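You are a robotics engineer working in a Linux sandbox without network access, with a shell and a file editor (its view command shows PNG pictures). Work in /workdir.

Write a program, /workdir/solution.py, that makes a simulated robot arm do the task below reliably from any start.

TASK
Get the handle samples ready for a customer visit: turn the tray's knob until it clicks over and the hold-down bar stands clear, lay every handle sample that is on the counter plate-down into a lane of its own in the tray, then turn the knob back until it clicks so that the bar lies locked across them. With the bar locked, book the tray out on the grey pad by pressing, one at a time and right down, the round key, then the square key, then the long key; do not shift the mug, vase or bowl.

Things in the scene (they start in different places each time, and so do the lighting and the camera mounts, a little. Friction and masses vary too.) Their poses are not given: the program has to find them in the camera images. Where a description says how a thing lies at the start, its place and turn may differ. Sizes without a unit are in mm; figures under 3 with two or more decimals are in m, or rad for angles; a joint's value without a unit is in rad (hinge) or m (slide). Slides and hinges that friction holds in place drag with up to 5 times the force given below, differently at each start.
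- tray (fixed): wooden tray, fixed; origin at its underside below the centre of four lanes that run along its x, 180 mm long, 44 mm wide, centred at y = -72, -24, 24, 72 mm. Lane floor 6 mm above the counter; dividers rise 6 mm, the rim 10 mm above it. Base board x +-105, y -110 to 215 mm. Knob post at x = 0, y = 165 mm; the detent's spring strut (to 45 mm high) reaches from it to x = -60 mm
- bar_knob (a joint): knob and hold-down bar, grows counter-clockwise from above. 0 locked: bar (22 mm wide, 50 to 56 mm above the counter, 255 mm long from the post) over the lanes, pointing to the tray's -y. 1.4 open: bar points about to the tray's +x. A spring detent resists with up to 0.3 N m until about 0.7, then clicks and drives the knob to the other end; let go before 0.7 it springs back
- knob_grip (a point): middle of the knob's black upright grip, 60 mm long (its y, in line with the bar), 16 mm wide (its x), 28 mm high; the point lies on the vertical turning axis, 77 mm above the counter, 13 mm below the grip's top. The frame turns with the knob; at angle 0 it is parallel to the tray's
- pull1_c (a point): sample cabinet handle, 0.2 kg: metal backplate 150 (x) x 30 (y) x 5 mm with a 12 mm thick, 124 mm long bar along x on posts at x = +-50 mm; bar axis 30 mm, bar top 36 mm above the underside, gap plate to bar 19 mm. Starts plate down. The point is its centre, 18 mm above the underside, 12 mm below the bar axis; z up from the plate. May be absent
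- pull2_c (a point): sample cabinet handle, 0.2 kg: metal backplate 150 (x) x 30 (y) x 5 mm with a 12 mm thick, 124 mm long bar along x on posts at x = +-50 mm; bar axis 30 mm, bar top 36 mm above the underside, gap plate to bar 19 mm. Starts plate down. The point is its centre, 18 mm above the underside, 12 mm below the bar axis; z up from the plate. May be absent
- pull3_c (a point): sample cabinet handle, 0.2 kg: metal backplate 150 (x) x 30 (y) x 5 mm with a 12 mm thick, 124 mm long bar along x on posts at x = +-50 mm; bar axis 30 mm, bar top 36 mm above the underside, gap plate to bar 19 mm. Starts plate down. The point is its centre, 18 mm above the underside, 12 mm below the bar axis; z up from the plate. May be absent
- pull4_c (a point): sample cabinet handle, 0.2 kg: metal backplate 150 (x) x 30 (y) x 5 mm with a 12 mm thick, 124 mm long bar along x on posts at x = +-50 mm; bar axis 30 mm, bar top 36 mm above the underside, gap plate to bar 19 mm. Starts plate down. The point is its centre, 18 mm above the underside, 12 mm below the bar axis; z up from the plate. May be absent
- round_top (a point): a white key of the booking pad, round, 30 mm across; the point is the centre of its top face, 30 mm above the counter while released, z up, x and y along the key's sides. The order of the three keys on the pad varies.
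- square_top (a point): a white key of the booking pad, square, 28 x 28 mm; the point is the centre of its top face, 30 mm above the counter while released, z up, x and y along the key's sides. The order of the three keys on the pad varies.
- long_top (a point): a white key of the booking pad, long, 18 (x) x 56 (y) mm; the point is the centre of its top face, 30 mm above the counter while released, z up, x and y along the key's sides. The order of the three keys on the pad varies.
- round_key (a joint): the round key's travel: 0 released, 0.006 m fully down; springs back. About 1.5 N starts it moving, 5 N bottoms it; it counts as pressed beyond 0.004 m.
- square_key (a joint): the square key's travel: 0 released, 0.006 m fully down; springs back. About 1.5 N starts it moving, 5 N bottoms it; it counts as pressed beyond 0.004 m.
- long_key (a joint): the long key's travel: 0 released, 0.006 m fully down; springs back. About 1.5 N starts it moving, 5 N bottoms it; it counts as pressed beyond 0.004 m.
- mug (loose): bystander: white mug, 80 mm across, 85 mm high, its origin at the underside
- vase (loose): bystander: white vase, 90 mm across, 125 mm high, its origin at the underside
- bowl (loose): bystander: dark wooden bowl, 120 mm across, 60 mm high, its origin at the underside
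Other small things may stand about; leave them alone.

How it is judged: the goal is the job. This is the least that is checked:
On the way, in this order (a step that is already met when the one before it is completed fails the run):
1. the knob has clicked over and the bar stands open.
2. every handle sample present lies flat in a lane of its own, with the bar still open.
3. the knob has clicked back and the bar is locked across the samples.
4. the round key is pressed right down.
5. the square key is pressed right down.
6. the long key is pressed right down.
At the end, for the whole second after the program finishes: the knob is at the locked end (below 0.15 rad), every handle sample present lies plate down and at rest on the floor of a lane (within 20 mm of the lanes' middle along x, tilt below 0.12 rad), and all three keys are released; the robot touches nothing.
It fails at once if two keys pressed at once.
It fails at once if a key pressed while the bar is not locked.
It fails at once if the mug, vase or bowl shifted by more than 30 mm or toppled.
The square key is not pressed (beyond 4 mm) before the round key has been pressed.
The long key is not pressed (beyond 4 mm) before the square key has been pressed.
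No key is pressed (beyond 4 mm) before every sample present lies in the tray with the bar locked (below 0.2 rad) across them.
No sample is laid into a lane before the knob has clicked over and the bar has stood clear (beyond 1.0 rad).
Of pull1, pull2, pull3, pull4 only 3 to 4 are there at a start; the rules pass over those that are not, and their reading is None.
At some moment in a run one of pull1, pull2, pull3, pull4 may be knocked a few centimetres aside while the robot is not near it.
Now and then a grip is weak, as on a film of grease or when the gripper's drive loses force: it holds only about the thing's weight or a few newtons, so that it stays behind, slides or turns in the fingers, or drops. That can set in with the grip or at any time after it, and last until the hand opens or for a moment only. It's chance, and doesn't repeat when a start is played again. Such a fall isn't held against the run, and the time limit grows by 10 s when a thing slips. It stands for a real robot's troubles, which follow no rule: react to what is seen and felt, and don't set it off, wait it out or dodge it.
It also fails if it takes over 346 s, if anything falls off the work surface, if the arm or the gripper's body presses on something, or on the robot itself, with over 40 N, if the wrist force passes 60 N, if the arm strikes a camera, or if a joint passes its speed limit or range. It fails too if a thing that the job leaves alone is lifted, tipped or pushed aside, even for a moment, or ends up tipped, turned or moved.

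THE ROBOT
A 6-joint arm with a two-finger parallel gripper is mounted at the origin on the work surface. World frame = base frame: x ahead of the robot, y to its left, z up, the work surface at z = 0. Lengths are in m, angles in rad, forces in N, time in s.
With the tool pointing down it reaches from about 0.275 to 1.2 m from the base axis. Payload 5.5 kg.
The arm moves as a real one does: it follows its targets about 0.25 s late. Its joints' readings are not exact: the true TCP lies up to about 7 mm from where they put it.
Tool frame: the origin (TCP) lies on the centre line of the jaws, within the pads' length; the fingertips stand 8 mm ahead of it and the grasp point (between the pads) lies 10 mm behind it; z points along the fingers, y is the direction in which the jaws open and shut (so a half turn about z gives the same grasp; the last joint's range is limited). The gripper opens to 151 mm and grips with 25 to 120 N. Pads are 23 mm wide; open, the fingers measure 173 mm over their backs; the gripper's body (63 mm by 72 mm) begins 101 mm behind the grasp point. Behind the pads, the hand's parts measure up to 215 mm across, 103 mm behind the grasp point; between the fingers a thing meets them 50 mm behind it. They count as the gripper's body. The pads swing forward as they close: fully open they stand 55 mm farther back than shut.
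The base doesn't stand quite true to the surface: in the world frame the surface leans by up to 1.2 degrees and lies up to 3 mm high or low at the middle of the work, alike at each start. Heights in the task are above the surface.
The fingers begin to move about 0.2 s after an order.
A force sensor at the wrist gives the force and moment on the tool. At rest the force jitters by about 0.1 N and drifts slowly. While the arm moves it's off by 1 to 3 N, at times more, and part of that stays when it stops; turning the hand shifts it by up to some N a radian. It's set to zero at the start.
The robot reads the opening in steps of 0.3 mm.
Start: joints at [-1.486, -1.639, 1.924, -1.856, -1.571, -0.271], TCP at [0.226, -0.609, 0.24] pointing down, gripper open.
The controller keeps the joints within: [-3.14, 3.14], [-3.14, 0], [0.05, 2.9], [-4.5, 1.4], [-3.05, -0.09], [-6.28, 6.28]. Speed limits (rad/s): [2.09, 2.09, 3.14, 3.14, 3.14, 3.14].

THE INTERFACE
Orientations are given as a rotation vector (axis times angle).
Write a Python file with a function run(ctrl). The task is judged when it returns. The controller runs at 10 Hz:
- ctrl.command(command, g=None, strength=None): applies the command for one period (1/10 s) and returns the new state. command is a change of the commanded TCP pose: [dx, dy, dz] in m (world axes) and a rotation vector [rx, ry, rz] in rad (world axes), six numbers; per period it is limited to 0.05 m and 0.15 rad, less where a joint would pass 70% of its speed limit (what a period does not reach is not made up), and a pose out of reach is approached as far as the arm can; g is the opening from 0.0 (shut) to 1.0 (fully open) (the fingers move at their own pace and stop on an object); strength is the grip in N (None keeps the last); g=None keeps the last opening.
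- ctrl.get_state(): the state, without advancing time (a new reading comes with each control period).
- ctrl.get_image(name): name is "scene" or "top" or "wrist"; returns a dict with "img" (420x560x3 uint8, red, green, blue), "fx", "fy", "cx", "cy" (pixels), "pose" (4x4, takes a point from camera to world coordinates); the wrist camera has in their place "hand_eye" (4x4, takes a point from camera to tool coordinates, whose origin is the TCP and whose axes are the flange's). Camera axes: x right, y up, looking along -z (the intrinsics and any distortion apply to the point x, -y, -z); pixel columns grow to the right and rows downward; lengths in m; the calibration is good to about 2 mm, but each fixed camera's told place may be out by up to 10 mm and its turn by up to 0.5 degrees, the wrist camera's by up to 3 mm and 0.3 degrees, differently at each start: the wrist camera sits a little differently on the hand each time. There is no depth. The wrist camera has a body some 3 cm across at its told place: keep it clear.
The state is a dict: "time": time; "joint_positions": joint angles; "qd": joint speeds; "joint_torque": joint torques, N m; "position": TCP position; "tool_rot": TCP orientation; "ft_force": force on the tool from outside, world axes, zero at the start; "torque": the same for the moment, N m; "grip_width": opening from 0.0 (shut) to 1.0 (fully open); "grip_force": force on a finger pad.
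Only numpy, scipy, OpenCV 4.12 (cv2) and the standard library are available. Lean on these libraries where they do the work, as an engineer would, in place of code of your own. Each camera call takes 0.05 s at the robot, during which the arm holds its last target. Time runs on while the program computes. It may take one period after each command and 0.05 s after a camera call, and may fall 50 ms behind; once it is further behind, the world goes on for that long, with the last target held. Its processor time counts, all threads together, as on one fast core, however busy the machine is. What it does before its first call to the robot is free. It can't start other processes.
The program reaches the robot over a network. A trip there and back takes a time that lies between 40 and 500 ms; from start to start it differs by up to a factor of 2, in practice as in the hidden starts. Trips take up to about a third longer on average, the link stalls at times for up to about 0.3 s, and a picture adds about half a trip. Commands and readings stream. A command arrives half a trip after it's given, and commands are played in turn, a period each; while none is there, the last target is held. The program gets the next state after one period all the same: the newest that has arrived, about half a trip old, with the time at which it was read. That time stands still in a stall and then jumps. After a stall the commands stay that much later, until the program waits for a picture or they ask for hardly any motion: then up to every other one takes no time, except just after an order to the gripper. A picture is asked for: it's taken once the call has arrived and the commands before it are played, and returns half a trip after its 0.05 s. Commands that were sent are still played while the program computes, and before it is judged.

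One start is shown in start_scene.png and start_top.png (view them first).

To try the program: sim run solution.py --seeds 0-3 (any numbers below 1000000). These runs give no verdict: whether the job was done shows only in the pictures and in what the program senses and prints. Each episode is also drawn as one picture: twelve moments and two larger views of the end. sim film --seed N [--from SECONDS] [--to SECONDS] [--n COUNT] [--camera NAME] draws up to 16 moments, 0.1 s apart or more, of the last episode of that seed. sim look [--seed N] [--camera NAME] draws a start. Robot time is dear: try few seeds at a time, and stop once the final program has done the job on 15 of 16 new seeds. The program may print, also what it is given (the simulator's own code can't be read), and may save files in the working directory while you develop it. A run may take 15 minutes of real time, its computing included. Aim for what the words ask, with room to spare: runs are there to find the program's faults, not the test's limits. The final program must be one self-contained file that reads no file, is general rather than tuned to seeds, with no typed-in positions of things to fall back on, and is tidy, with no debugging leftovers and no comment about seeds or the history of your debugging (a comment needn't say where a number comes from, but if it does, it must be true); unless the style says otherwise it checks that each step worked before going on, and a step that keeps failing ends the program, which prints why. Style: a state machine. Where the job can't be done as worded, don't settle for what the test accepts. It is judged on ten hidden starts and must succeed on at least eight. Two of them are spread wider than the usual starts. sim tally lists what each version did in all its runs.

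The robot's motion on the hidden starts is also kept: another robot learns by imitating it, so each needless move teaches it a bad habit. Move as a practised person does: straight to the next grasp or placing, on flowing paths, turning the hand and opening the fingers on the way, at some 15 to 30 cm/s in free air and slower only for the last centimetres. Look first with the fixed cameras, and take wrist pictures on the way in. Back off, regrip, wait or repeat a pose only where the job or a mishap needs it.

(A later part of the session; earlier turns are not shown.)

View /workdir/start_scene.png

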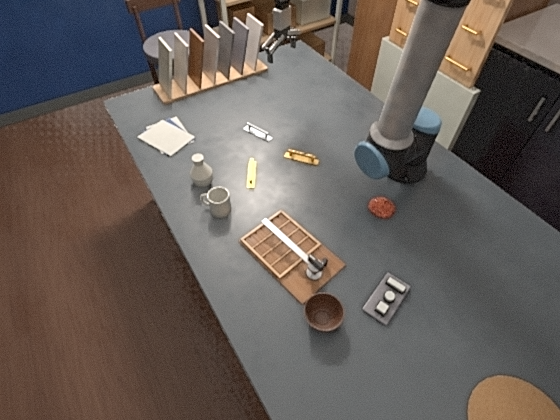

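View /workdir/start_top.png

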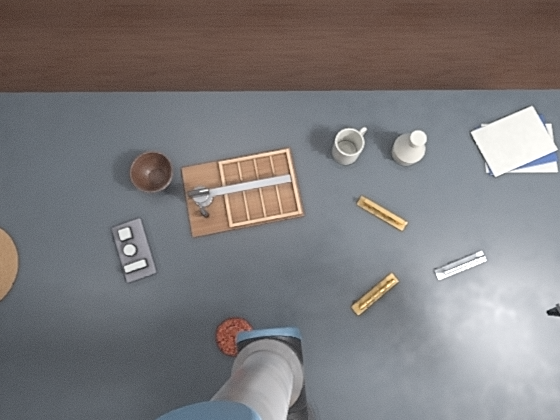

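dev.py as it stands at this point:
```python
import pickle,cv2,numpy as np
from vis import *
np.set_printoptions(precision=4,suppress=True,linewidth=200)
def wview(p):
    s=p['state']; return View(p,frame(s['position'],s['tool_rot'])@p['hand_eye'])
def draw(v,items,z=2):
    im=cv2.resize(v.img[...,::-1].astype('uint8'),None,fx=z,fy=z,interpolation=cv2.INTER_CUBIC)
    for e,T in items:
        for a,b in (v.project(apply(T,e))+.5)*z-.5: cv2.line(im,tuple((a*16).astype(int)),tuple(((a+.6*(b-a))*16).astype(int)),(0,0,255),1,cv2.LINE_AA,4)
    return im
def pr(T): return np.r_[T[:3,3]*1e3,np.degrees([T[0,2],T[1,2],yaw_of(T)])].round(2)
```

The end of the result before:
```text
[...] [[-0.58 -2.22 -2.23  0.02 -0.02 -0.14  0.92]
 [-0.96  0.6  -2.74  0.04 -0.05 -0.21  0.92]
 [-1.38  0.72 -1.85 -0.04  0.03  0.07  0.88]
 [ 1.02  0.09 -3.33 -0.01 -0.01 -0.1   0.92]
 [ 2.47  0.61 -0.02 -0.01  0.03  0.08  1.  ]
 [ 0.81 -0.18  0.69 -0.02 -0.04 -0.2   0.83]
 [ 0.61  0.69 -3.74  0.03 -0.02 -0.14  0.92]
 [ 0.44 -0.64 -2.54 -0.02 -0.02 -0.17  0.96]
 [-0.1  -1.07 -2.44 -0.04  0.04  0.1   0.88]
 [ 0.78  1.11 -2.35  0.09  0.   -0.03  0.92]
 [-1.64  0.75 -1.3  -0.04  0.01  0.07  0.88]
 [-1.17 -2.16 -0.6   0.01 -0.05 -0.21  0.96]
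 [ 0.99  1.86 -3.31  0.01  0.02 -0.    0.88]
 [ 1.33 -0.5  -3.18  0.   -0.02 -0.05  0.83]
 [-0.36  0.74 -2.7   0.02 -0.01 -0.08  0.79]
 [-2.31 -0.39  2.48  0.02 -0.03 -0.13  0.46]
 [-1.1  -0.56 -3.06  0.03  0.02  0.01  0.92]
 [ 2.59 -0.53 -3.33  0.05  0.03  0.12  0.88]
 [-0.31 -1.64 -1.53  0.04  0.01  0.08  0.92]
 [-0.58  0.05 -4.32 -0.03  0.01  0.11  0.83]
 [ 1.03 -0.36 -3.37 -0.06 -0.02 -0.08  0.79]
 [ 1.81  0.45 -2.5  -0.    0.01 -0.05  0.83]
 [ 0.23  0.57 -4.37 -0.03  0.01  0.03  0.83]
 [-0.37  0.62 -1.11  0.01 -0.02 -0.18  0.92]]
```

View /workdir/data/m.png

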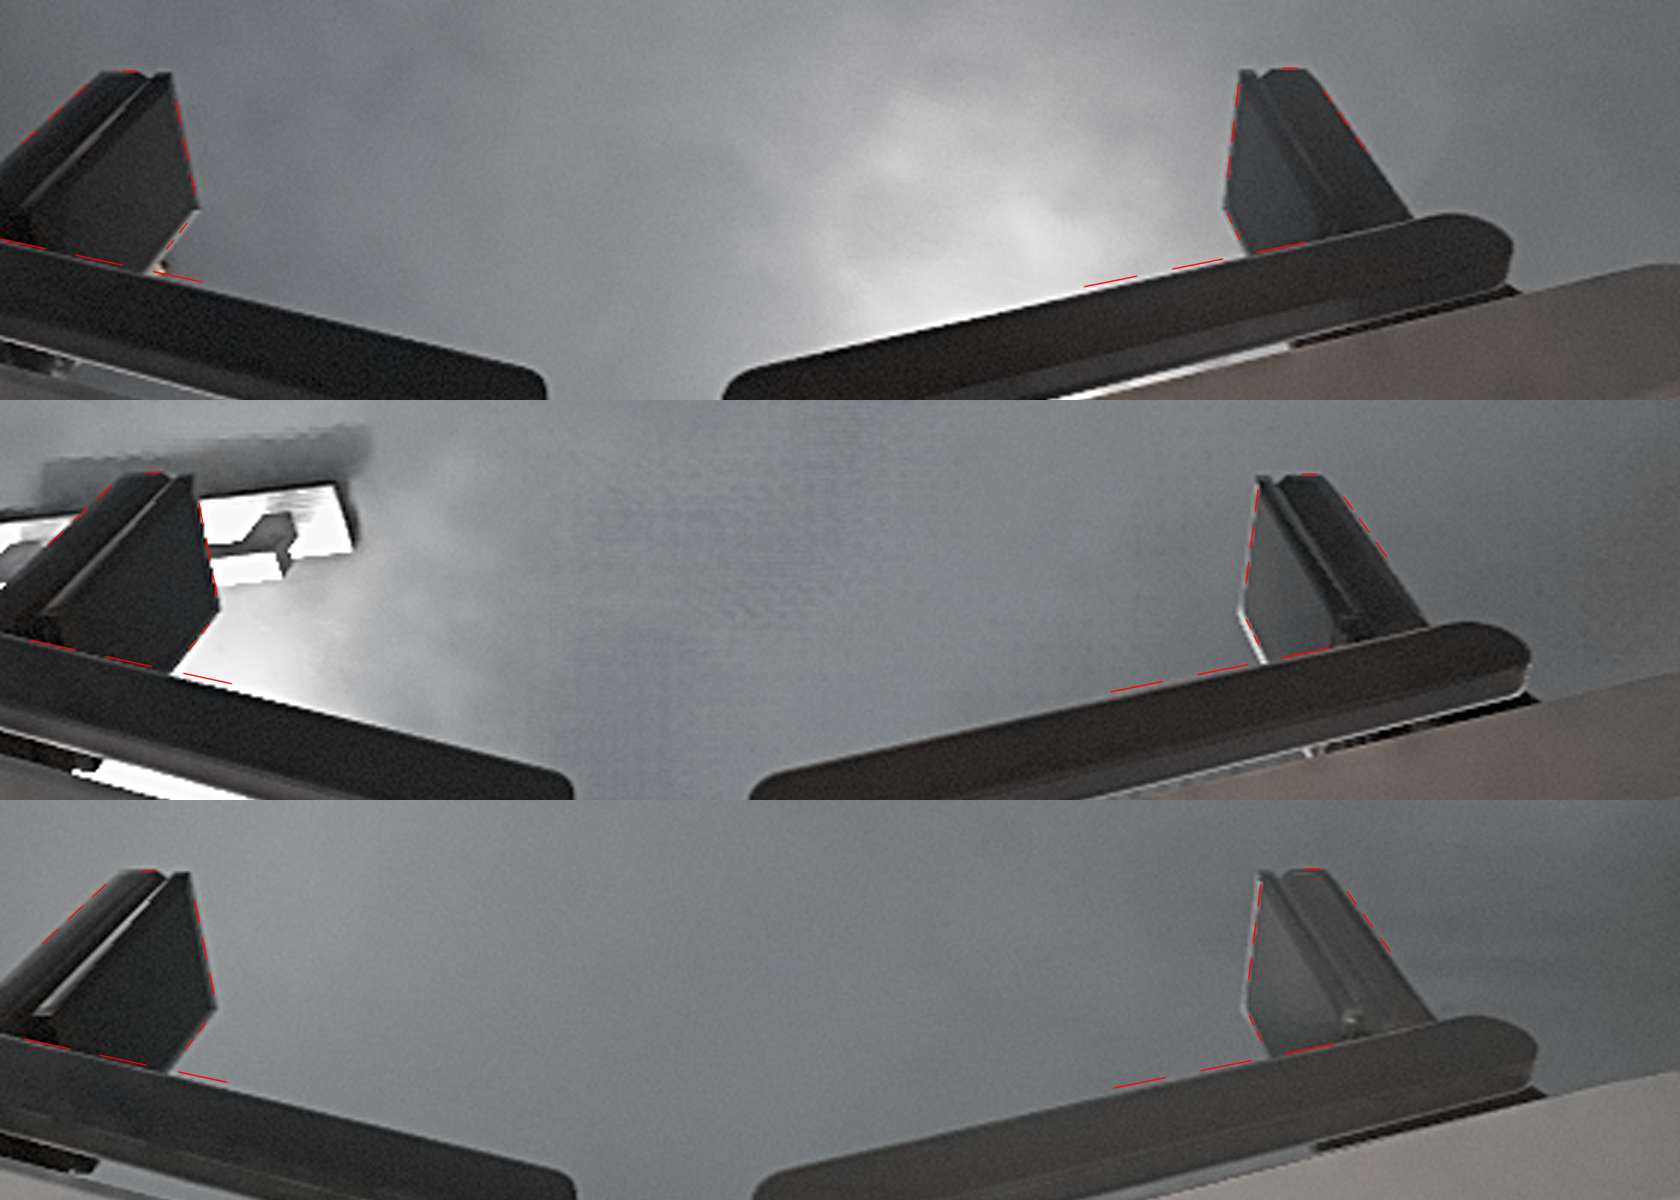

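```bash
cd /workdir; python3 - <<'E'
from dev import *
D=[pickle.load(open(f'data/start{i:02d}.pkl','rb')) for i in range(24)]
V=[View(d['wrist'],d['wrist']['hand_eye']) for d in D]
def fingers(p,z=-49,w=75.5):
    a,b,l1,l2=p
    right=np.concatenate([line((9,w,z),(-9,w,z),3),line((-a,w,z-2),(-a,w,z-10),2),line((a,w+8,z),(a,w+4.5,z),1),line((a,w+b,z-22),(a,w+b,z-4),3),
        line((12,55,l2),(12,20,l1),3)])
    return np.concatenate([right,right[:,::-1]*(1,-1,1)])
p=np.array([11.5,9.55,-109,-97.])
for it in range(5):
    E=fingers(p); obs=[];X=[]
    for v in V:
        T,s=fit(v,E,np.eye(4),[.002,.002,.002,.002,.002,.003],(12,8,5,3),-np.ones((len(E),3))*.58)
        obs.append((T,)+v.find_edges(apply(T,E),4 if it else 10,-np.ones((len(E),3))*.58)); X.append(np.r_[apply(T,[0,0,-.047])*1e3+[0,0,47],pr(T)[3:],s])
    def res(x):
        mid=fingers(x[:4]).mean(1); r=[]
        for j,(v,(T,pt,n,se,f)) in enumerate(zip(V,obs)):
            r.append((((v.project(apply(T,mid)+x[4+3*j:7+3*j]*MM)-pt)*n).sum(1))[f])
        return np.concatenate(r)
    p=least_squares(res,np.r_[p,np.zeros(72)],loss='cauchy',f_scale=.3 if it else 2).x[:4]; print(p,np.mean(X,0),np.std(X,0))
print(np.array(X).round(2))
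cv2.imwrite('data/m.png',np.vstack([draw(V[i],[(E,obs[i][0])],3)[720:1120] for i in (15,2,8)]))
E
```

View /workdir/data/m.png

```text
[  11.3873    9.3885 -108.5303  -96.8681] [ 0.234  -0.1274 -0.1448 -0.0854 -0.0083 -0.0179  0.873 ] [1.1356 1.1259 1.204  0.031  0.0236 0.1078 0.0585]
[  11.4379    9.47   -108.4106  -96.7661] [ 0.3745 -0.1291 -0.4613 -0.0183  0.0088 -0.015   0.974 ] [1.1502 1.1048 1.2301 0.0498 0.0341 0.1038 0.0336]
[  11.4369    9.5001 -108.3869  -96.7473] [ 0.3035 -0.1361 -0.4746 -0.0104  0.0108 -0.0158  0.9375] [1.1438 1.1108 1.2462 0.0502 0.032  0.108  0.0481]
[  11.4343    9.5123 -108.3794  -96.7398] [ 0.2898 -0.1375 -0.4727 -0.0062  0.0113 -0.0171  0.9253] [1.1428 1.1131 1.247  0.0492 0.0321 0.1081 0.048 ]
[  11.4319    9.5179 -108.3774  -96.7408] [ 0.2849 -0.1383 -0.4725 -0.0054  0.0104 -0.0175  0.9235] [1.1431 1.1132 1.2494 0.0481 0.0316 0.1087 0.0491]
[[-0.56 -2.21 -0.24  0.03 -0.   -0.12  0.92]
 [-0.94  0.64 -0.79  0.04 -0.04 -0.17  0.92]
 [-1.39  0.72  0.09 -0.03  0.05  0.09  0.88]
 [ 0.97  0.1  -1.28 -0.03  0.01 -0.03  0.96]
 [ 2.49  0.62  1.93 -0.    0.04  0.1   1.  ]
 [ 0.84 -0.17  2.66 -0.02 -0.03 -0.18  0.83]
 [ 0.63  0.7  -1.77  0.04  0.   -0.11  0.92]
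 [ 0.44 -0.65 -0.53 -0.05  0.01 -0.17  1.  ]
 [-0.12 -1.05 -0.43 -0.05  0.05  0.13  0.88]
 [ 0.81  1.12 -0.43  0.11  0.02 -0.02  0.96]
 [-1.64  0.79  0.67 -0.05  0.    0.11  0.88]
 [-1.17 -2.11  1.37  0.01 -0.04 -0.17  0.96]
 [ 1.    1.88 -1.38  0.03  0.06  0.03  0.88]
 [ 1.31 -0.41 -1.19 -0.03 -0.05  0.07  0.92]
 [-0.35  0.72 -0.7   0.02  0.02 -0.07  0.92]
 [ 1.16 -2.7  -1.63 -0.08  0.   -0.1   0.96]
 [-1.08 -0.55 -1.09  0.02  0.04  0.02  0.96]
 [ 2.63 -0.52 -1.36  0.05  0.04  0.13  0.88]
 [-0.26 -1.61  0.44  0.05 -0.    0.12  0.96]
 [-0.57  0.08 -2.32 -0.04 -0.01  0.13  0.88]
 [ 1.02 -0.31 -1.34 -0.11 -0.03 -0.04  0.88]
 [ 1.77  0.43 -0.53  0.    0.05 -0.02  1.  ]
 [ 0.24  0.55 -2.38 -0.05  0.04  0.01  0.88]
 [-0.39  0.61  0.89  0.01  0.02 -0.16  1.  ]]
```

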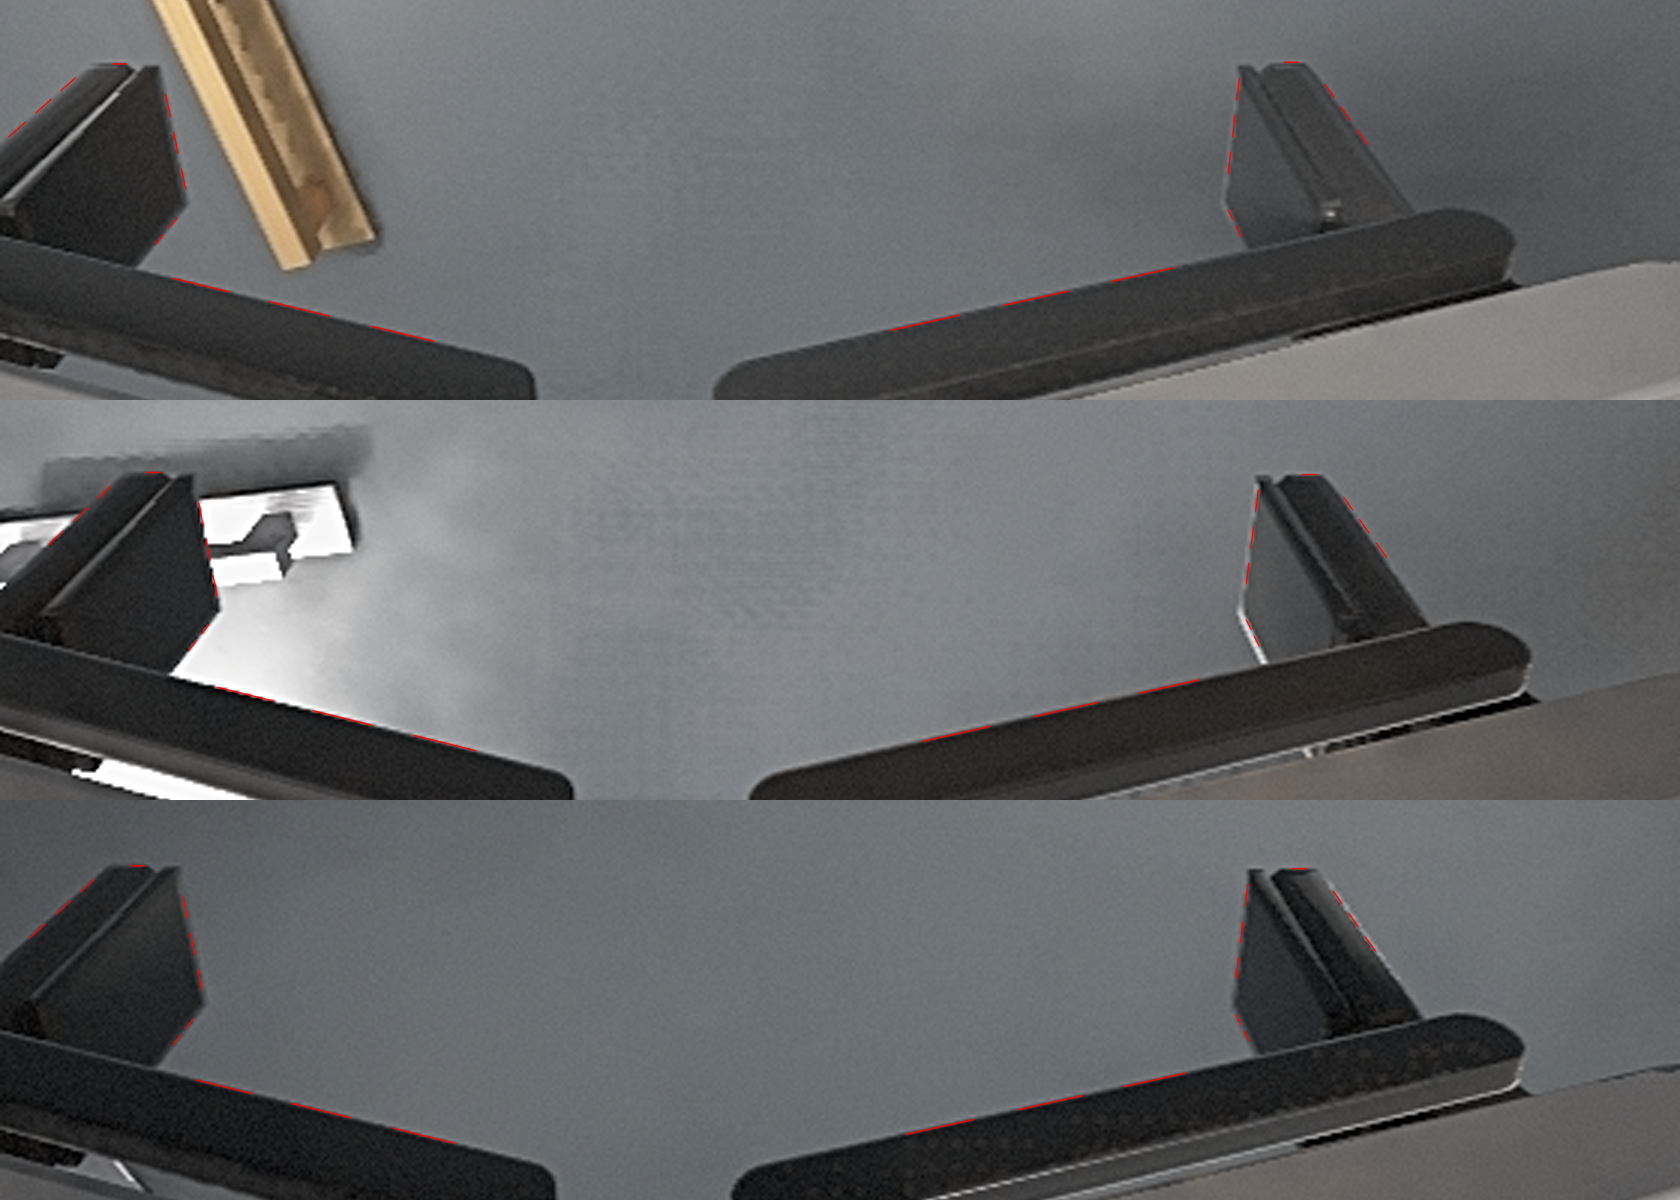

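```bash
cd /workdir; cat >> vis.py <<'E'


class Plan:
    """A square of a picture, redrawn as seen from straight above the plane z = 0 of `origin`."""

    def __init__(self, view, origin, half, cell):
        self.origin, self.cell, self.mid = origin, cell, round(half / cell)
        ticks = np.arange(-self.mid, self.mid + 1) * cell
        x, y = np.meshgrid(ticks, ticks)
        pixels = view.project(apply(origin, np.stack([x, y, 0 * x], axis=-1)))
        self.img = view.sample(view.img, pixels)
        self.clear = cv2.erode(view.sample(view.clear, pixels), np.ones((5, 5))) > 0.99

    def pose(self, col, row, yaw=0.0, height=0.0):
        return self.origin @ flat((col - self.mid) * self.cell, (row - self.mid) * self.cell, -height, yaw)

    def edge_field(self):
        """Edge direction as a complex number of twice its angle; its size saturates with contrast."""
        smooth = cv2.GaussianBlur(self.img, (0, 0), 0.7)
        gx, gy = (cv2.Sobel(smooth, -1, *order, scale=1 / 8) for order in ((1, 0), (0, 1)))
        mean = np.full((1, 3), 1 / 3)
        xx, yy, xy = (cv2.transform(product, mean) for product in (gx * gx, gy * gy, gx * gy))
        return (yy - xx - 2j * xy) / (xx + yy + 12) * self.clear


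def turned(image, angle, flags=0):
    """A square image resampled along axes that are turned by `angle` about its middle."""
    mid = (len(image) - 1) / 2
    matrix = cv2.getRotationMatrix2D((mid, mid), np.degrees(angle), 1)
    return cv2.warpAffine(image, matrix, image.shape[:2], flags=cv2.INTER_LINEAR | flags)


def peaks(score, least, spacing):
    top = (score >= cv2.dilate(score, np.ones((spacing, spacing)))) & (score > least)
    return sorted(zip(*np.nonzero(top)), key=lambda at: -score[at])


def search_tray(view, origin, half, cell, yaws):
    plan = Plan(view, origin @ frame((0, 0, 0.012)), half, cell)
    red, green, blue = cv2.split(plan.img)
    wood = np.clip((red - blue) / (red + blue + 1) * 8, 0, 1) * plan.clear
    pale = np.clip((green / cv2.GaussianBlur(green + 1, (0, 0), 0.01 / cell) - 1) * 5, -1, 1) * wood
    ticks = np.arange(-260, 261)
    x, y = np.meshgrid(np.abs(ticks), ticks)
    board = (x <= 105) & (y >= -110) & (y <= 215)
    border = (x <= 130) & (y >= -135) & (y <= 240) & ~board
    lanes = (x < 90) & (np.abs(y) < 96) & (np.abs(wrap(y, 48)) > 2)
    ribs = (x <= 98) & (np.abs(y) <= 104) & ~lanes
    size = (2 * round(0.26 / cell) + 1,) * 2
    stencils = [cv2.resize(np.float32(inside / inside.sum() - outside / outside.sum()), size,
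                           interpolation=cv2.INTER_AREA) * (521 / size[0]) ** 2
                for inside, outside in ((board, border), (ribs, lanes))]
    best = (-np.inf,)
    for yaw in yaws:
        score = sum(cv2.filter2D(feature, -1, turned(stencil, -yaw), borderType=cv2.BORDER_CONSTANT)
                    for feature, stencil in zip((wood, pale), stencils))
        _, top, _, at = cv2.minMaxLoc(score)
        best = max(best, (top, at, yaw))
    return plan.pose(*best[1], best[2], 0.012), best[0]


def search_handles(view, origin, half, cell, least=0.3):
    plan = Plan(view, origin @ frame((0, 0, 0.005)), half, cell)
    field = plan.edge_field()
    long, wide = round(0.075 / cell), round(0.015 / cell)
    best, heading = np.zeros((2,) + field.shape, np.float32)
    for yaw in np.arange(0, np.pi, np.pi / 60):
        aligned = turned(np.float32((field * np.exp(-2j * yaw)).real), yaw)
        side = cv2.blur(aligned, (long - 2 | 1, 1))
        end = cv2.dilate(cv2.blur(-aligned, (1, 2 * wide - 3)), np.ones((1, 3)))
        parts = [np.roll(side, (j * wide, i * (long // 2)), (0, 1)) for i in (-1, 1) for j in (-1, 1)]
        parts += [np.roll(end, i * long, 1) for i in (-1, 1)]
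        score = turned((sum(parts) / 6 + np.minimum.reduce(parts)) / 2, -yaw)
        heading[score > best] = yaw
        best = np.maximum(best, score)
    return [(plan.pose(col, row, heading[row, col], 0.005), best[row, col])
            for row, col in peaks(best, least, 2 * wide + 1)]
E
cat > t1.py <<'E'
from dev import *
import time,glob
D=[pickle.load(open(f,'rb')) for f in sorted(glob.glob('data/start*.pkl'))]
out=[]
for i,d in enumerate(D):
    v=View(d['top'],d['top']['pose']); t=time.process_time()
    T,s=search_tray(v,frame((.55,0,0)),.55,.006,np.arange(0,6.28,.1)); t1=time.process_time()
    H=search_handles(v,frame((.55,-.1,0)),.65,.0025,.2); t2=time.process_time()
    print(i,pr(T),round(s,2),np.round([h[1] for h in H[:8]],2),round(t1-t,2),round(t2-t1,2))
    out.append(draw(v,[(TRAY_EDGES,T)]+[(PLATE_EDGES,h[0]) for h in H if h[1]>.35],1)[80:360])
cv2.imwrite('data/m.png',np.vstack([np.hstack(out[i:i+3]) for i in range(0,24,3)]))
E
OMP_NUM_THREADS=1 python3 t1.py
```

View /workdir/data/m.png

```text
0 [628.   162.     0.     0.     0.    11.46] 1.27 [0.93 0.9  0.77 0.73 0.41 0.38 0.34 0.32] 0.26 0.36
1 [484.  126.    0.    0.    0.  -10.5] 1.2 [0.94 0.9  0.9  0.89 0.42 0.34 0.33 0.3 ] 0.24 0.31
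2 [610.  -72.    0.    0.    0.  -10.5] 1.44 [0.91 0.89 0.85 0.38 0.35 0.33 0.31 0.27] 0.23 0.35
3 [466. -60.   0.   0.   0.   0.] 1.38 [0.95 0.81 0.79 0.38 0.31 0.3  0.29 0.28] 0.24 0.36
4 [628.   -24.     0.     0.     0.    -4.77] 1.31 [0.91 0.88 0.78 0.62 0.33 0.3  0.29 0.26] 0.25 0.35
5 [496.   -6.    0.    0.    0.  -10.5] 1.26 [0.91 0.87 0.87 0.76 0.59 0.5  0.39 0.38] 0.25 0.36
6 [634.  84.   0.   0.   0.   0.] 1.28 [0.91 0.89 0.87 0.77 0.32 0.31 0.31 0.31] 0.25 0.41
7 [526.     0.     0.     0.     0.    -4.77] 1.23 [0.9  0.88 0.86 0.82 0.44 0.38 0.38 0.36] 0.26 0.4
8 [550.     6.     0.     0.     0.     5.73] 1.33 [0.91 0.89 0.88 0.87 0.37 0.28 0.27 0.26] 0.25 0.36
9 [580.   -72.     0.     0.     0.     5.73] 1.38 [0.9  0.84 0.83 0.31 0.31 0.29 0.27 0.26] 0.24 0.37
10 [460.   18.    0.    0.    0.  -10.5] 1.34 [0.87 0.86 0.8  0.4  0.33 0.32 0.31 0.3 ] 0.26 0.37
11 [550.   84.    0.    0.    0.  -10.5] 1.25 [0.92 0.91 0.86 0.85 0.44 0.44 0.36 0.33] 0.27 0.4
12 [460.    36.     0.     0.     0.    -4.77] 1.27 [0.9  0.89 0.84 0.39 0.31 0.29 0.27 0.25] 0.26 0.38
13 [424.   48.    0.    0.    0.  -10.5] 1.26 [0.95 0.89 0.83 0.37 0.37 0.35 0.33 0.31] 0.26 0.4
14 [454.    96.     0.     0.     0.    11.46] 1.25 [0.89 0.88 0.85 0.85 0.36 0.34 0.33 0.33] 0.26 0.39
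15 [526.   -6.    0.    0.    0.  -10.5] 1.25 [0.85 0.82 0.81 0.55 0.44 0.4  0.37 0.35] 0.27 0.42
16 [502.    60.     0.     0.     0.    -4.77] 1.25 [0.89 0.87 0.87 0.3  0.28 0.28 0.27 0.27] 0.28 0.46
17 [490.   108.     0.     0.     0.    -4.77] 1.31 [0.89 0.89 0.85 0.75 0.35 0.3  0.29 0.29] 0.26 0.46
18 [616.   96.    0.    0.    0.  -10.5] 1.21 [0.88 0.81 0.78 0.34 0.32 0.31 0.29 0.29] 0.26 0.49
19 [448.   78.    0.    0.    0.  -10.5] 1.18 [0.87 0.86 0.84 0.84 0.41 0.37 0.35 0.34] 0.26 0.39
20 [592. 108.   0.   0.   0.   0.] 1.49 [0.86 0.86 0.85 0.79 0.37 0.34 0.33 0.33] 0.25 0.53
21 [508.    0.    0.    0.    0.  -10.5] 1.23 [0.93 0.81 0.79 0.34 0.32 0.32 0.31 0.3 ] 0.27 0.44
22 [670.  -48.    0.    0.    0.  -10.5] 1.2 [0.91 0.86 0.86 0.78 0.38 0.32 0.31 0.3 ] 0.24 0.45
23 [484.  54.   0.   0.   0.   0.] 1.22 [0.9  0.9  0.83 0.79 0.53 0.51 0.38 0.34] 0.24 0.4
```

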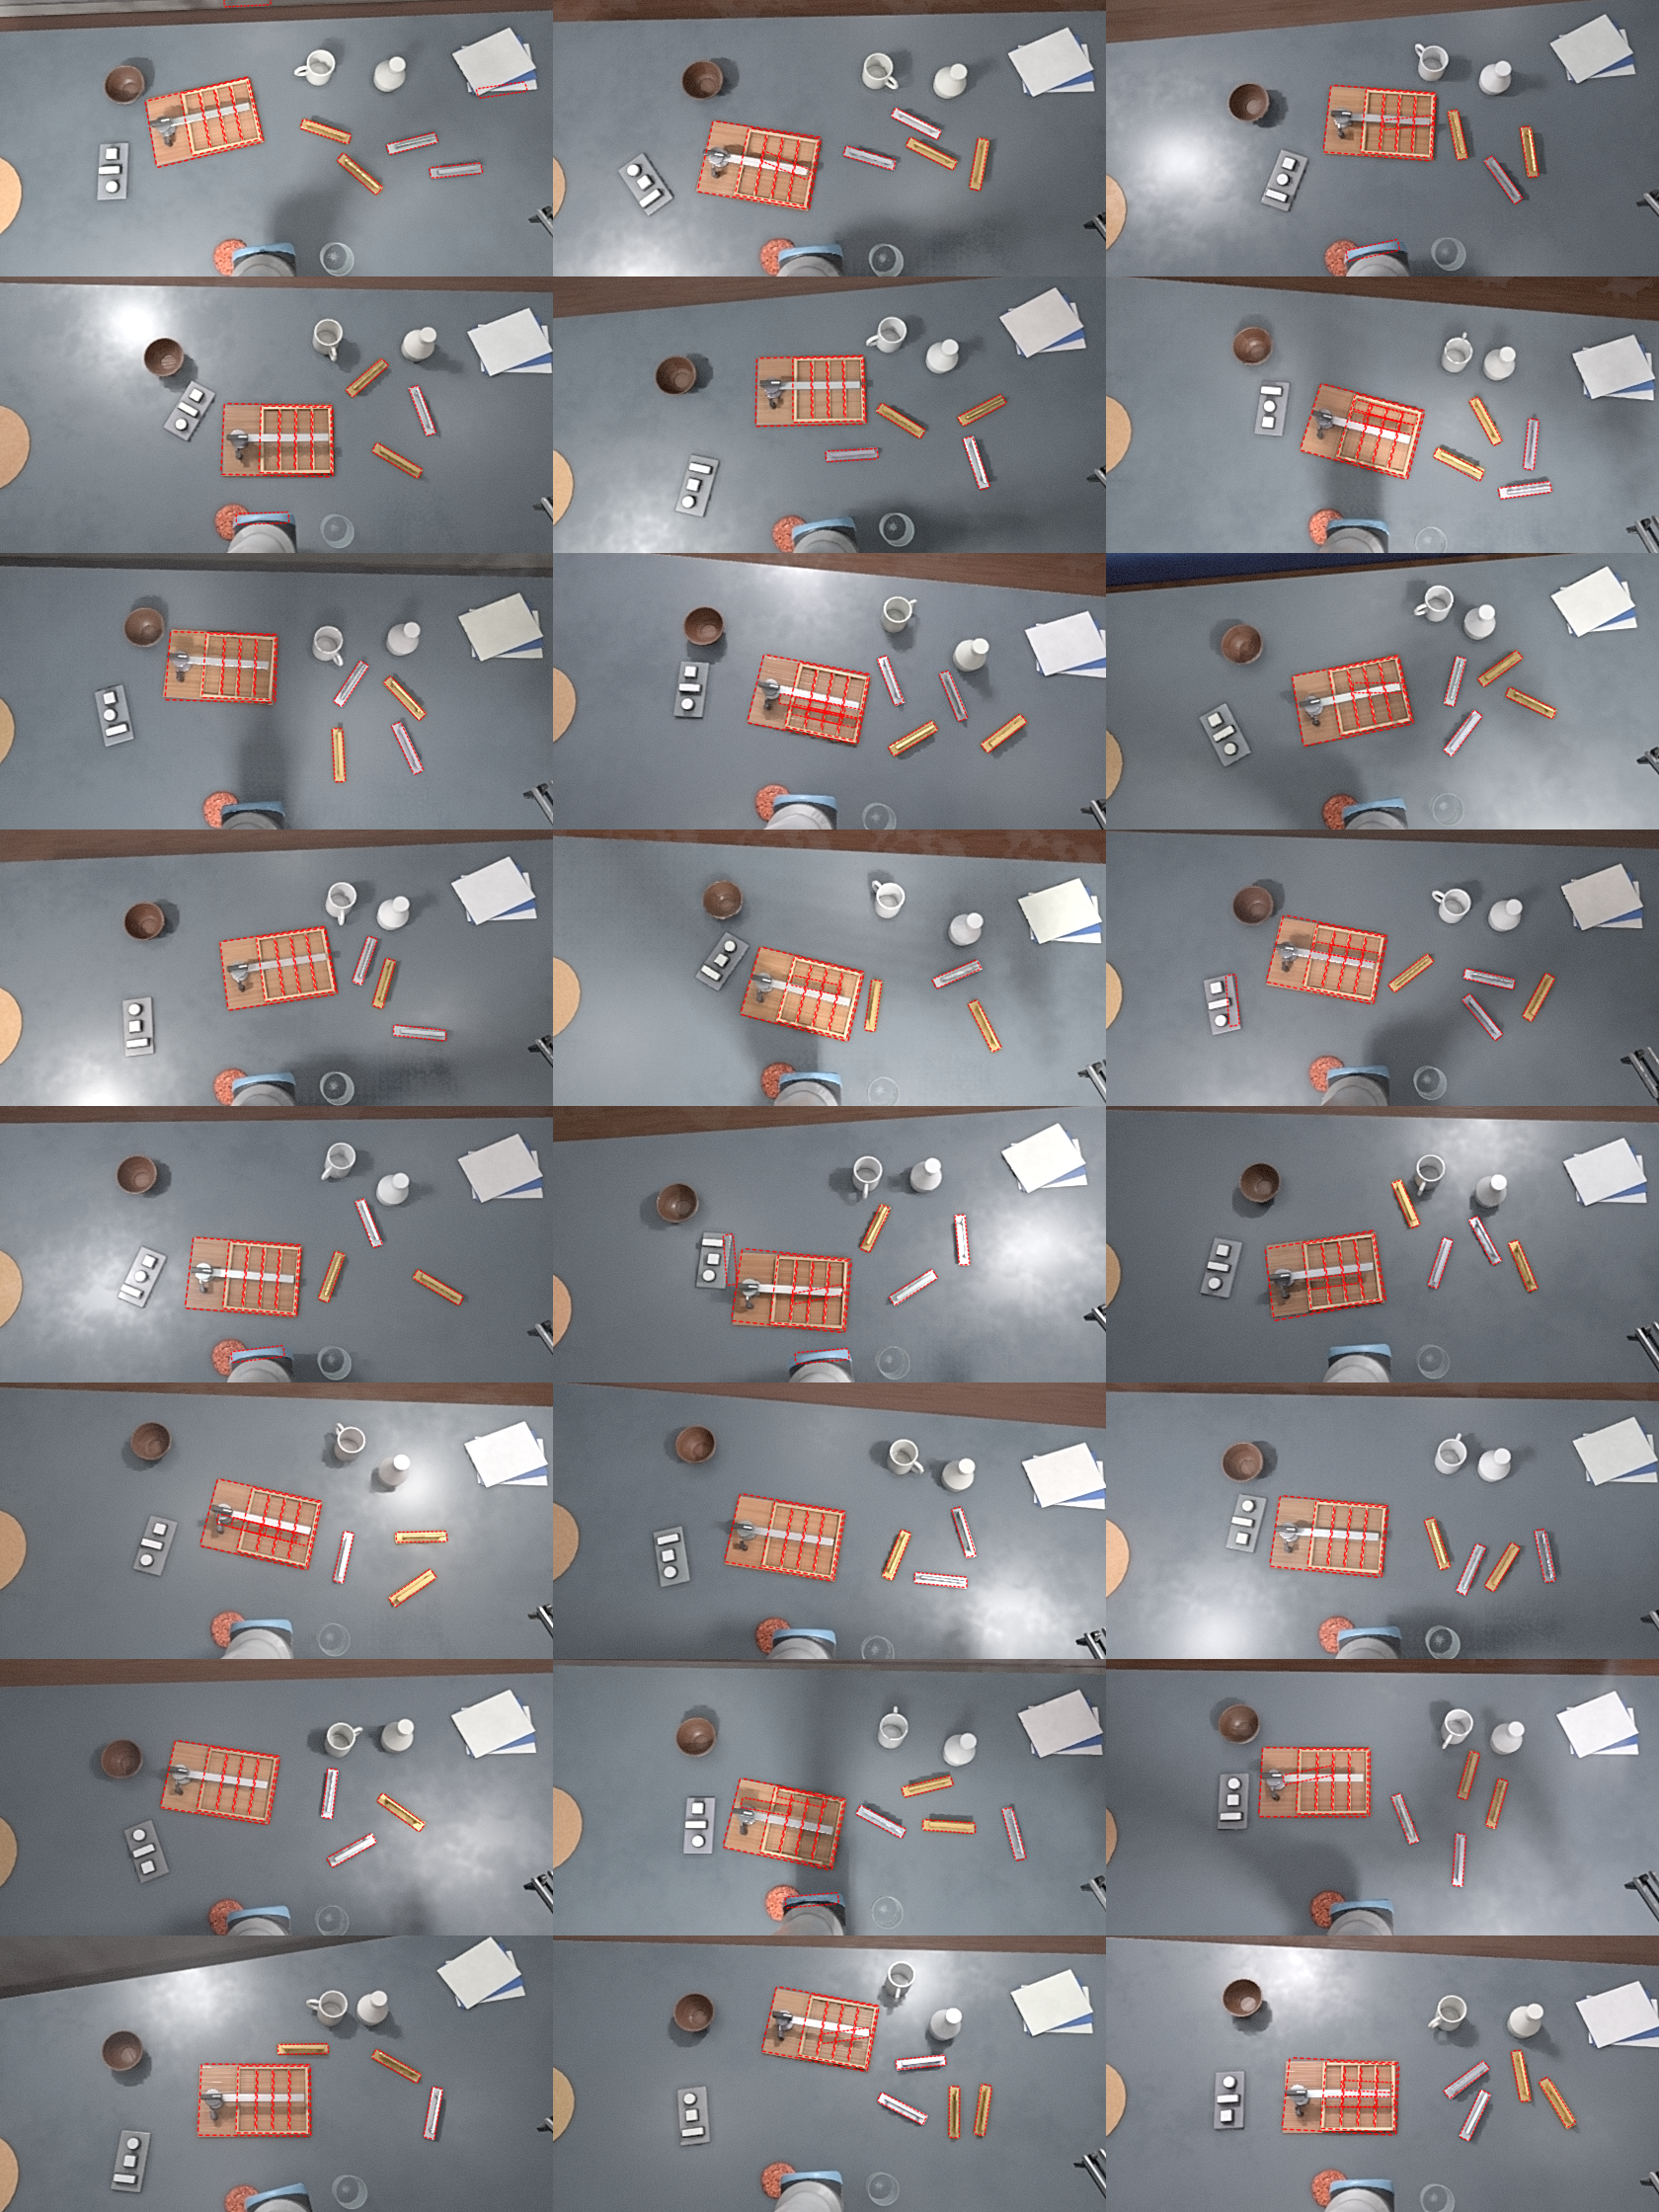

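```bash
cd /workdir; cat >> vis.py <<'E'


def ring_score(view, origin, radius, height):
    plan = Plan(view, origin @ frame((0, 0, height)), 0.6, 0.0025)
    field = plan.edge_field()
    ticks = np.arange(-30, 31) * plan.cell
    at = ticks + 1j * ticks[:, None]
    ring = np.exp(-((np.abs(at) - radius) / 0.002) ** 2)
    stencil = -ring * np.exp(2j * np.angle(at)) / ring.sum()
    return plan, cv2.filter2D(field.real, -1, stencil.real) + cv2.filter2D(field.imag, -1, stencil.imag)


def search_keys(view, origin, half, cell):
    plan = Plan(view, origin @ frame((0, 0, 0.03)), half, cell)
    white = plan.img.min(axis=2) * plan.clear
    span = round(0.04 / cell)
    blobs = []
    for level in range(130, 255, 12):
        contours, _ = cv2.findContours(np.uint8(white > level), cv2.RETR_LIST, cv2.CHAIN_APPROX_NONE)
        for contour in contours:
            area = (cv2.contourArea(contour) + len(contour) / 2) * (cell / MM) ** 2
            if 500 < area < 1500:
                centre, sides, _ = cv2.minAreaRect(contour)
                short, long = (np.sort(sides) + 1) * cell / MM
                blobs.append((*centre, area, short, long, level))
    return plan, np.array(blobs)
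E
cat > t2.py <<'E'
from dev import *
import time,glob
D=[pickle.load(open(f,'rb')) for f in sorted(glob.glob('data/start*.pkl'))]
O=frame((.55,-.1,0))
for i,d in enumerate(D):
    v=View(d['top'],d['top']['pose'])
    r=[]
    for R,h in ((.04,.085),(.018,.125),(.045,.03)):
        p,s=ring_score(v,O,R,h); r.append(' '.join('(%.0f %.0f %.2f)'%(*p.pose(c,w)[:2,3]*1e3,s[w,c]) for w,c in peaks(s,.3,21)[:4]))
    print(i,' | '.join(r))
L,P=pickle.load(open('data/p1.pkl','rb'))
p,b=search_keys(wview(P[5]),flat(.458,.44,.009,0),.13,.0007); print(b.round(1))
v=View(P[0],P[0]['pose']);p,b=search_keys(v,flat(.458,.44,.009,0),.13,.0015); print(b.round(1))
f=lambda im,a,b,c,d:cv2.resize(im[a:b,c:d,::-1],None,fx=5,fy=5,interpolation=cv2.INTER_CUBIC)
cv2.imwrite('data/m.png',np.vstack([np.hstack([f(D[i]['top']['img'],100,200,290,450) for i in j]) for j in ((14,15),(22,6))]))
E
OMP_NUM_THREADS=1 python3 t2.py
```

View /workdir/data/m.png

```text
0 (760 -145 0.86) (210 -158 0.81) (702 -330 0.60) (443 450 0.55) | (725 -350 0.76) (415 430 0.75) (505 438 0.64) (645 215 0.61) | (208 -160 0.82) (778 -150 0.78) (732 -355 0.68) (582 148 0.51)
1 (755 -172 0.89) (220 -168 0.88) (693 -360 0.60) (533 148 0.53) | (715 -385 0.67) (438 460 0.61) (473 480 0.60) (528 162 0.58) | (218 -170 0.84) (773 -178 0.82) (720 -388 0.71) (428 135 0.53)
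2 (775 -200 0.86) (225 -170 0.82) (695 -363 0.59) (488 248 0.59) | (668 325 0.78) (460 250 0.71) (710 -380 0.68) (508 238 0.66) | (220 -178 0.77) (715 -383 0.73) (798 -205 0.72) (552 -112 0.59)
3 (773 -150 0.90) (215 -178 0.77) (740 -408 0.59) (555 230 0.57) | (485 248 0.74) (755 -422 0.71) (570 220 0.68) (663 298 0.66) | (795 -155 0.91) (760 -428 0.72) (210 -185 0.70) (520 262 0.58)
4 (213 -168 0.88) (768 -230 0.87) (668 -355 0.62) (673 10 0.53) | (342 358 0.71) (665 368 0.70) (683 -370 0.68) (388 342 0.59) | (210 -175 0.86) (788 -238 0.82) (688 -375 0.72) (580 -23 0.53)
5 (745 -213 0.83) (715 -330 0.63) (213 -165 0.53) (700 387 0.51) | (533 292 0.75) (732 -345 0.71) (485 292 0.69) (535 -40 0.54) | (768 -222 0.77) (738 -348 0.73) (438 -48 0.53) (205 -172 0.52)
6 (700 -172 0.81) (708 -383 0.58) (452 408 0.49) (240 108 0.48) | (465 403 0.73) (722 -397 0.73) (513 412 0.65) (675 -158 0.52) | (718 -180 0.81) (728 -402 0.71) (230 120 0.51) (582 88 0.48)
7 (800 -175 0.87) (215 -175 0.78) (685 -388 0.57) (535 375 0.50) | (700 -402 0.75) (455 358 0.75) (665 340 0.72) (548 370 0.60) | (825 -182 0.85) (213 -178 0.77) (705 -408 0.72) (552 397 0.50)
8 (802 -225 0.88) (718 -330 0.60) (495 415 0.57) (218 -170 0.54) | (428 373 0.82) (732 -342 0.75) (508 412 0.65) (598 -12 0.52) | (825 -235 0.87) (738 -348 0.74) (505 438 0.53) (505 0 0.52)
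9 (225 -165 0.89) (768 -220 0.87) (700 -360 0.62) (618 -20 0.55) | (455 358 0.69) (715 -375 0.68) (683 330 0.64) (408 365 0.59) | (223 -168 0.87) (785 -228 0.87) (720 -378 0.72) (528 -32 0.54)
10 (758 -172 0.85) (668 -388 0.61) (208 -168 0.56) (518 310 0.52) | (575 267 0.78) (683 -402 0.75) (530 290 0.58) (728 -170 0.56) | (778 -180 0.80) (688 -405 0.74) (528 330 0.51) (398 -23 0.50)
11 (720 -243 0.84) (213 -168 0.79) (683 -375 0.64) (388 403 0.51) | (370 385 0.74) (695 -390 0.68) (455 412 0.60) (693 -220 0.59) | (210 -172 0.75) (700 -395 0.74) (738 -248 0.72) (395 425 0.54)
12 (805 -205 0.89) (223 -165 0.83) (698 -345 0.58) (508 68 0.55) | (712 -358 0.75) (725 363 0.74) (455 348 0.64) (500 335 0.59) | (828 -210 0.89) (218 -170 0.78) (718 -360 0.75) (403 -12 0.55)
13 (753 -145 0.89) (213 -162 0.61) (715 -308 0.57) (470 40 0.51) | (475 302 0.82) (732 -320 0.78) (520 292 0.67) (460 57 0.50) | (773 -152 0.86) (738 -322 0.74) (213 -168 0.60) (478 40 0.58)
14 (750 -152 0.88) (213 -165 0.67) (478 415 0.52) (505 52 0.48) | (700 -335 0.84) (400 415 0.76) (490 405 0.67) (668 305 0.65) | (770 -158 0.85) (210 -168 0.64) (702 -338 0.62) (480 440 0.52)
15 (775 -213 0.85) (215 -168 0.62) (660 -302 0.52) (478 325 0.48) | (403 340 0.77) (493 312 0.69) (700 -342 0.63) (765 -145 0.54) | (800 -218 0.77) (213 -172 0.64) (683 -322 0.57) (483 348 0.48)
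16 (770 -213 0.87) (208 -178 0.75) (715 -370 0.60) (430 418 0.54) | (363 385 0.83) (730 -383 0.82) (405 400 0.70) (740 -205 0.54) | (792 -220 0.85) (205 -180 0.73) (735 -388 0.73) (450 60 0.56)
17 (205 -162 0.87) (725 -188 0.82) (690 -305 0.62) (538 140 0.52) | (560 360 0.72) (705 -318 0.69) (468 378 0.63) (663 373 0.57) | (200 -168 0.84) (710 -320 0.75) (745 -198 0.75) (443 152 0.56)
18 (730 -208 0.85) (223 -162 0.66) (728 -368 0.61) (443 348 0.57) | (458 340 0.78) (742 -383 0.78) (373 315 0.70) (705 -200 0.46) | (750 -218 0.79) (748 -385 0.72) (220 -165 0.64) (568 103 0.51)
19 (730 -182 0.82) (665 -365 0.60) (420 355 0.53) (223 -162 0.51) | (390 338 0.79) (680 -380 0.70) (480 348 0.66) (513 120 0.48) | (750 -190 0.74) (685 -383 0.73) (215 -170 0.53) (405 132 0.51)
20 (753 -262 0.86) (708 -397 0.59) (500 373 0.57) (548 373 0.49) | (565 360 0.79) (722 -415 0.75) (515 358 0.66) (628 73 0.53) | (775 -275 0.88) (725 -418 0.73) (545 105 0.51) (508 390 0.50)
21 (740 -222 0.88) (223 -162 0.75) (705 -325 0.58) (378 408 0.50) | (445 373 0.76) (718 -340 0.72) (678 365 0.68) (395 385 0.62) | (758 -228 0.84) (725 -342 0.72) (218 -168 0.72) (378 428 0.51)
22 (825 -230 0.78) (213 -175 0.70) (383 345 0.56) (760 -202 0.54) | (688 -368 0.82) (448 342 0.80) (400 338 0.66) (795 -222 0.55) | (693 -373 0.72) (850 -243 0.67) (210 -180 0.66) (383 360 0.55)
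23 (738 -202 0.88) (213 -175 0.78) (708 -402 0.57) (470 403 0.55) | (708 368 0.84) (725 -418 0.73) (493 387 0.70) (400 385 0.66) | (758 -205 0.87) (210 -175 0.79) (728 -420 0.70) (475 422 0.55)
[[ 128.3  199.9  770.8   30.4   32.9  130. ]
 [ 123.   201.  1488.1   39.3   49.2  130. ]
 [ 253.4  178.4  882.    41.5   47.5  130. ]
 [ 128.3  200.1  760.5   31.    32.1  142. ]
 [ 263.7  178.4  874.2   30.1   31.5  142. ]
 [ 330.6  153.3  923.6   19.7   84.6  142. ]
 [ 151.5  323.   526.7   22.4   69.3  154. ]
 [ 130.7  229.6  884.9   30.6   55.9  154. ]
 [ 128.5  200.3  751.2   30.5   32.1  154. ]
 [ 263.9  178.4  858.5   29.5   31.2  154. ]
 [ 128.8  200.3  741.4   30.4   31.9  166. ]
 [ 264.   178.5  847.7   29.4   31.1  166. ]
 [ 196.2  191.5 1033.9   18.9   58.8  166. ]
 [ 128.3  200.3  733.5   29.9   31.4  178. ]
 [ 264.1  178.4  832.5   29.    30.7  178. ]
 [ 196.2  191.5 1020.7   18.8   58.5  178. ]
 [ 128.3  200.3  723.7   29.9   31.4  190. ]
 [ 264.3  178.4  816.8   28.7   30.4  190. ]
 [ 196.2  191.5 1005.    18.6   58.4  190. ]
 [ 127.5  200.   709.    29.4   31.5  202. ]
 [ 264.3  178.5  786.9   28.4   30.   202. ]
 [ 196.4  191.7  979.5   18.3   57.9  202. ]
 [ 128.   200.9  696.3   29.9   30.3  214. ]
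 [ 264.5  179.2  762.9   28.2   29.1  214. ]
 [ 196.5  192.3  959.4   18.1   57.1  214. ]
 [ 127.5  201.   677.2   29.4   30.1  226. ]
 [ 264.6  179.3  748.7   28.1   28.7  226. ]
 [ 196.6  192.5  936.4   18.    56.5  226. ]
 [ 127.5  201.   653.7   28.7   29.4  238. ]
 [ 264.8  179.4  726.2   27.5   28.2  238. ]
 [ 196.6  192.5  910.9   17.5   56.3  238. ]]
[[  54.5   96.   823.5   30.    34.5  130. ]
 [  86.2   92.7 1140.8   21.    61.4  130. ]
 [  54.5   96.5  789.8   30.    33.   142. ]
 [ 117.6   87.   913.5   30.4   33.8  142. ]
 [  86.2   92.6 1089.    20.5   60.7  142. ]
 [ 115.6   59.9  740.2   38.5   72.2  142. ]
 [  54.5   96.   738.    30.    31.5  154. ]
 [ 117.5   86.9  850.5   29.4   32.4  154. ]
 [  86.1   92.5 1028.2   19.5   59.4  154. ]
 [  54.5   96.5  697.5   30.    30.   166. ]
 [ 117.4   86.9  794.2   28.7   31.2  166. ]
 [  86.2   92.8  969.8   19.1   58.2  166. ]
 [  54.    96.5  668.2   28.5   30.   178. ]
 [ 117.5   87.   760.5   28.    30.6  178. ]
 [  86.2   92.7  929.2   18.7   57.5  178. ]
 [  54.5   96.5  607.5   27.    29.1  190. ]
 [ 117.5   87.   715.5   27.6   29.9  190. ]
 [  86.2   92.8  877.5   18.2   56.8  190. ]
 [  54.5   96.   551.2   25.9   28.   202. ]
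 [ 117.5   87.   643.5   27.1   27.4  202. ]
 [  86.1   93.   810.    17.2   55.2  202. ]
 [ 117.5   87.1  553.5   25.4   25.5  214. ]
 [  86.    92.7  720.    16.6   53.7  214. ]]
```

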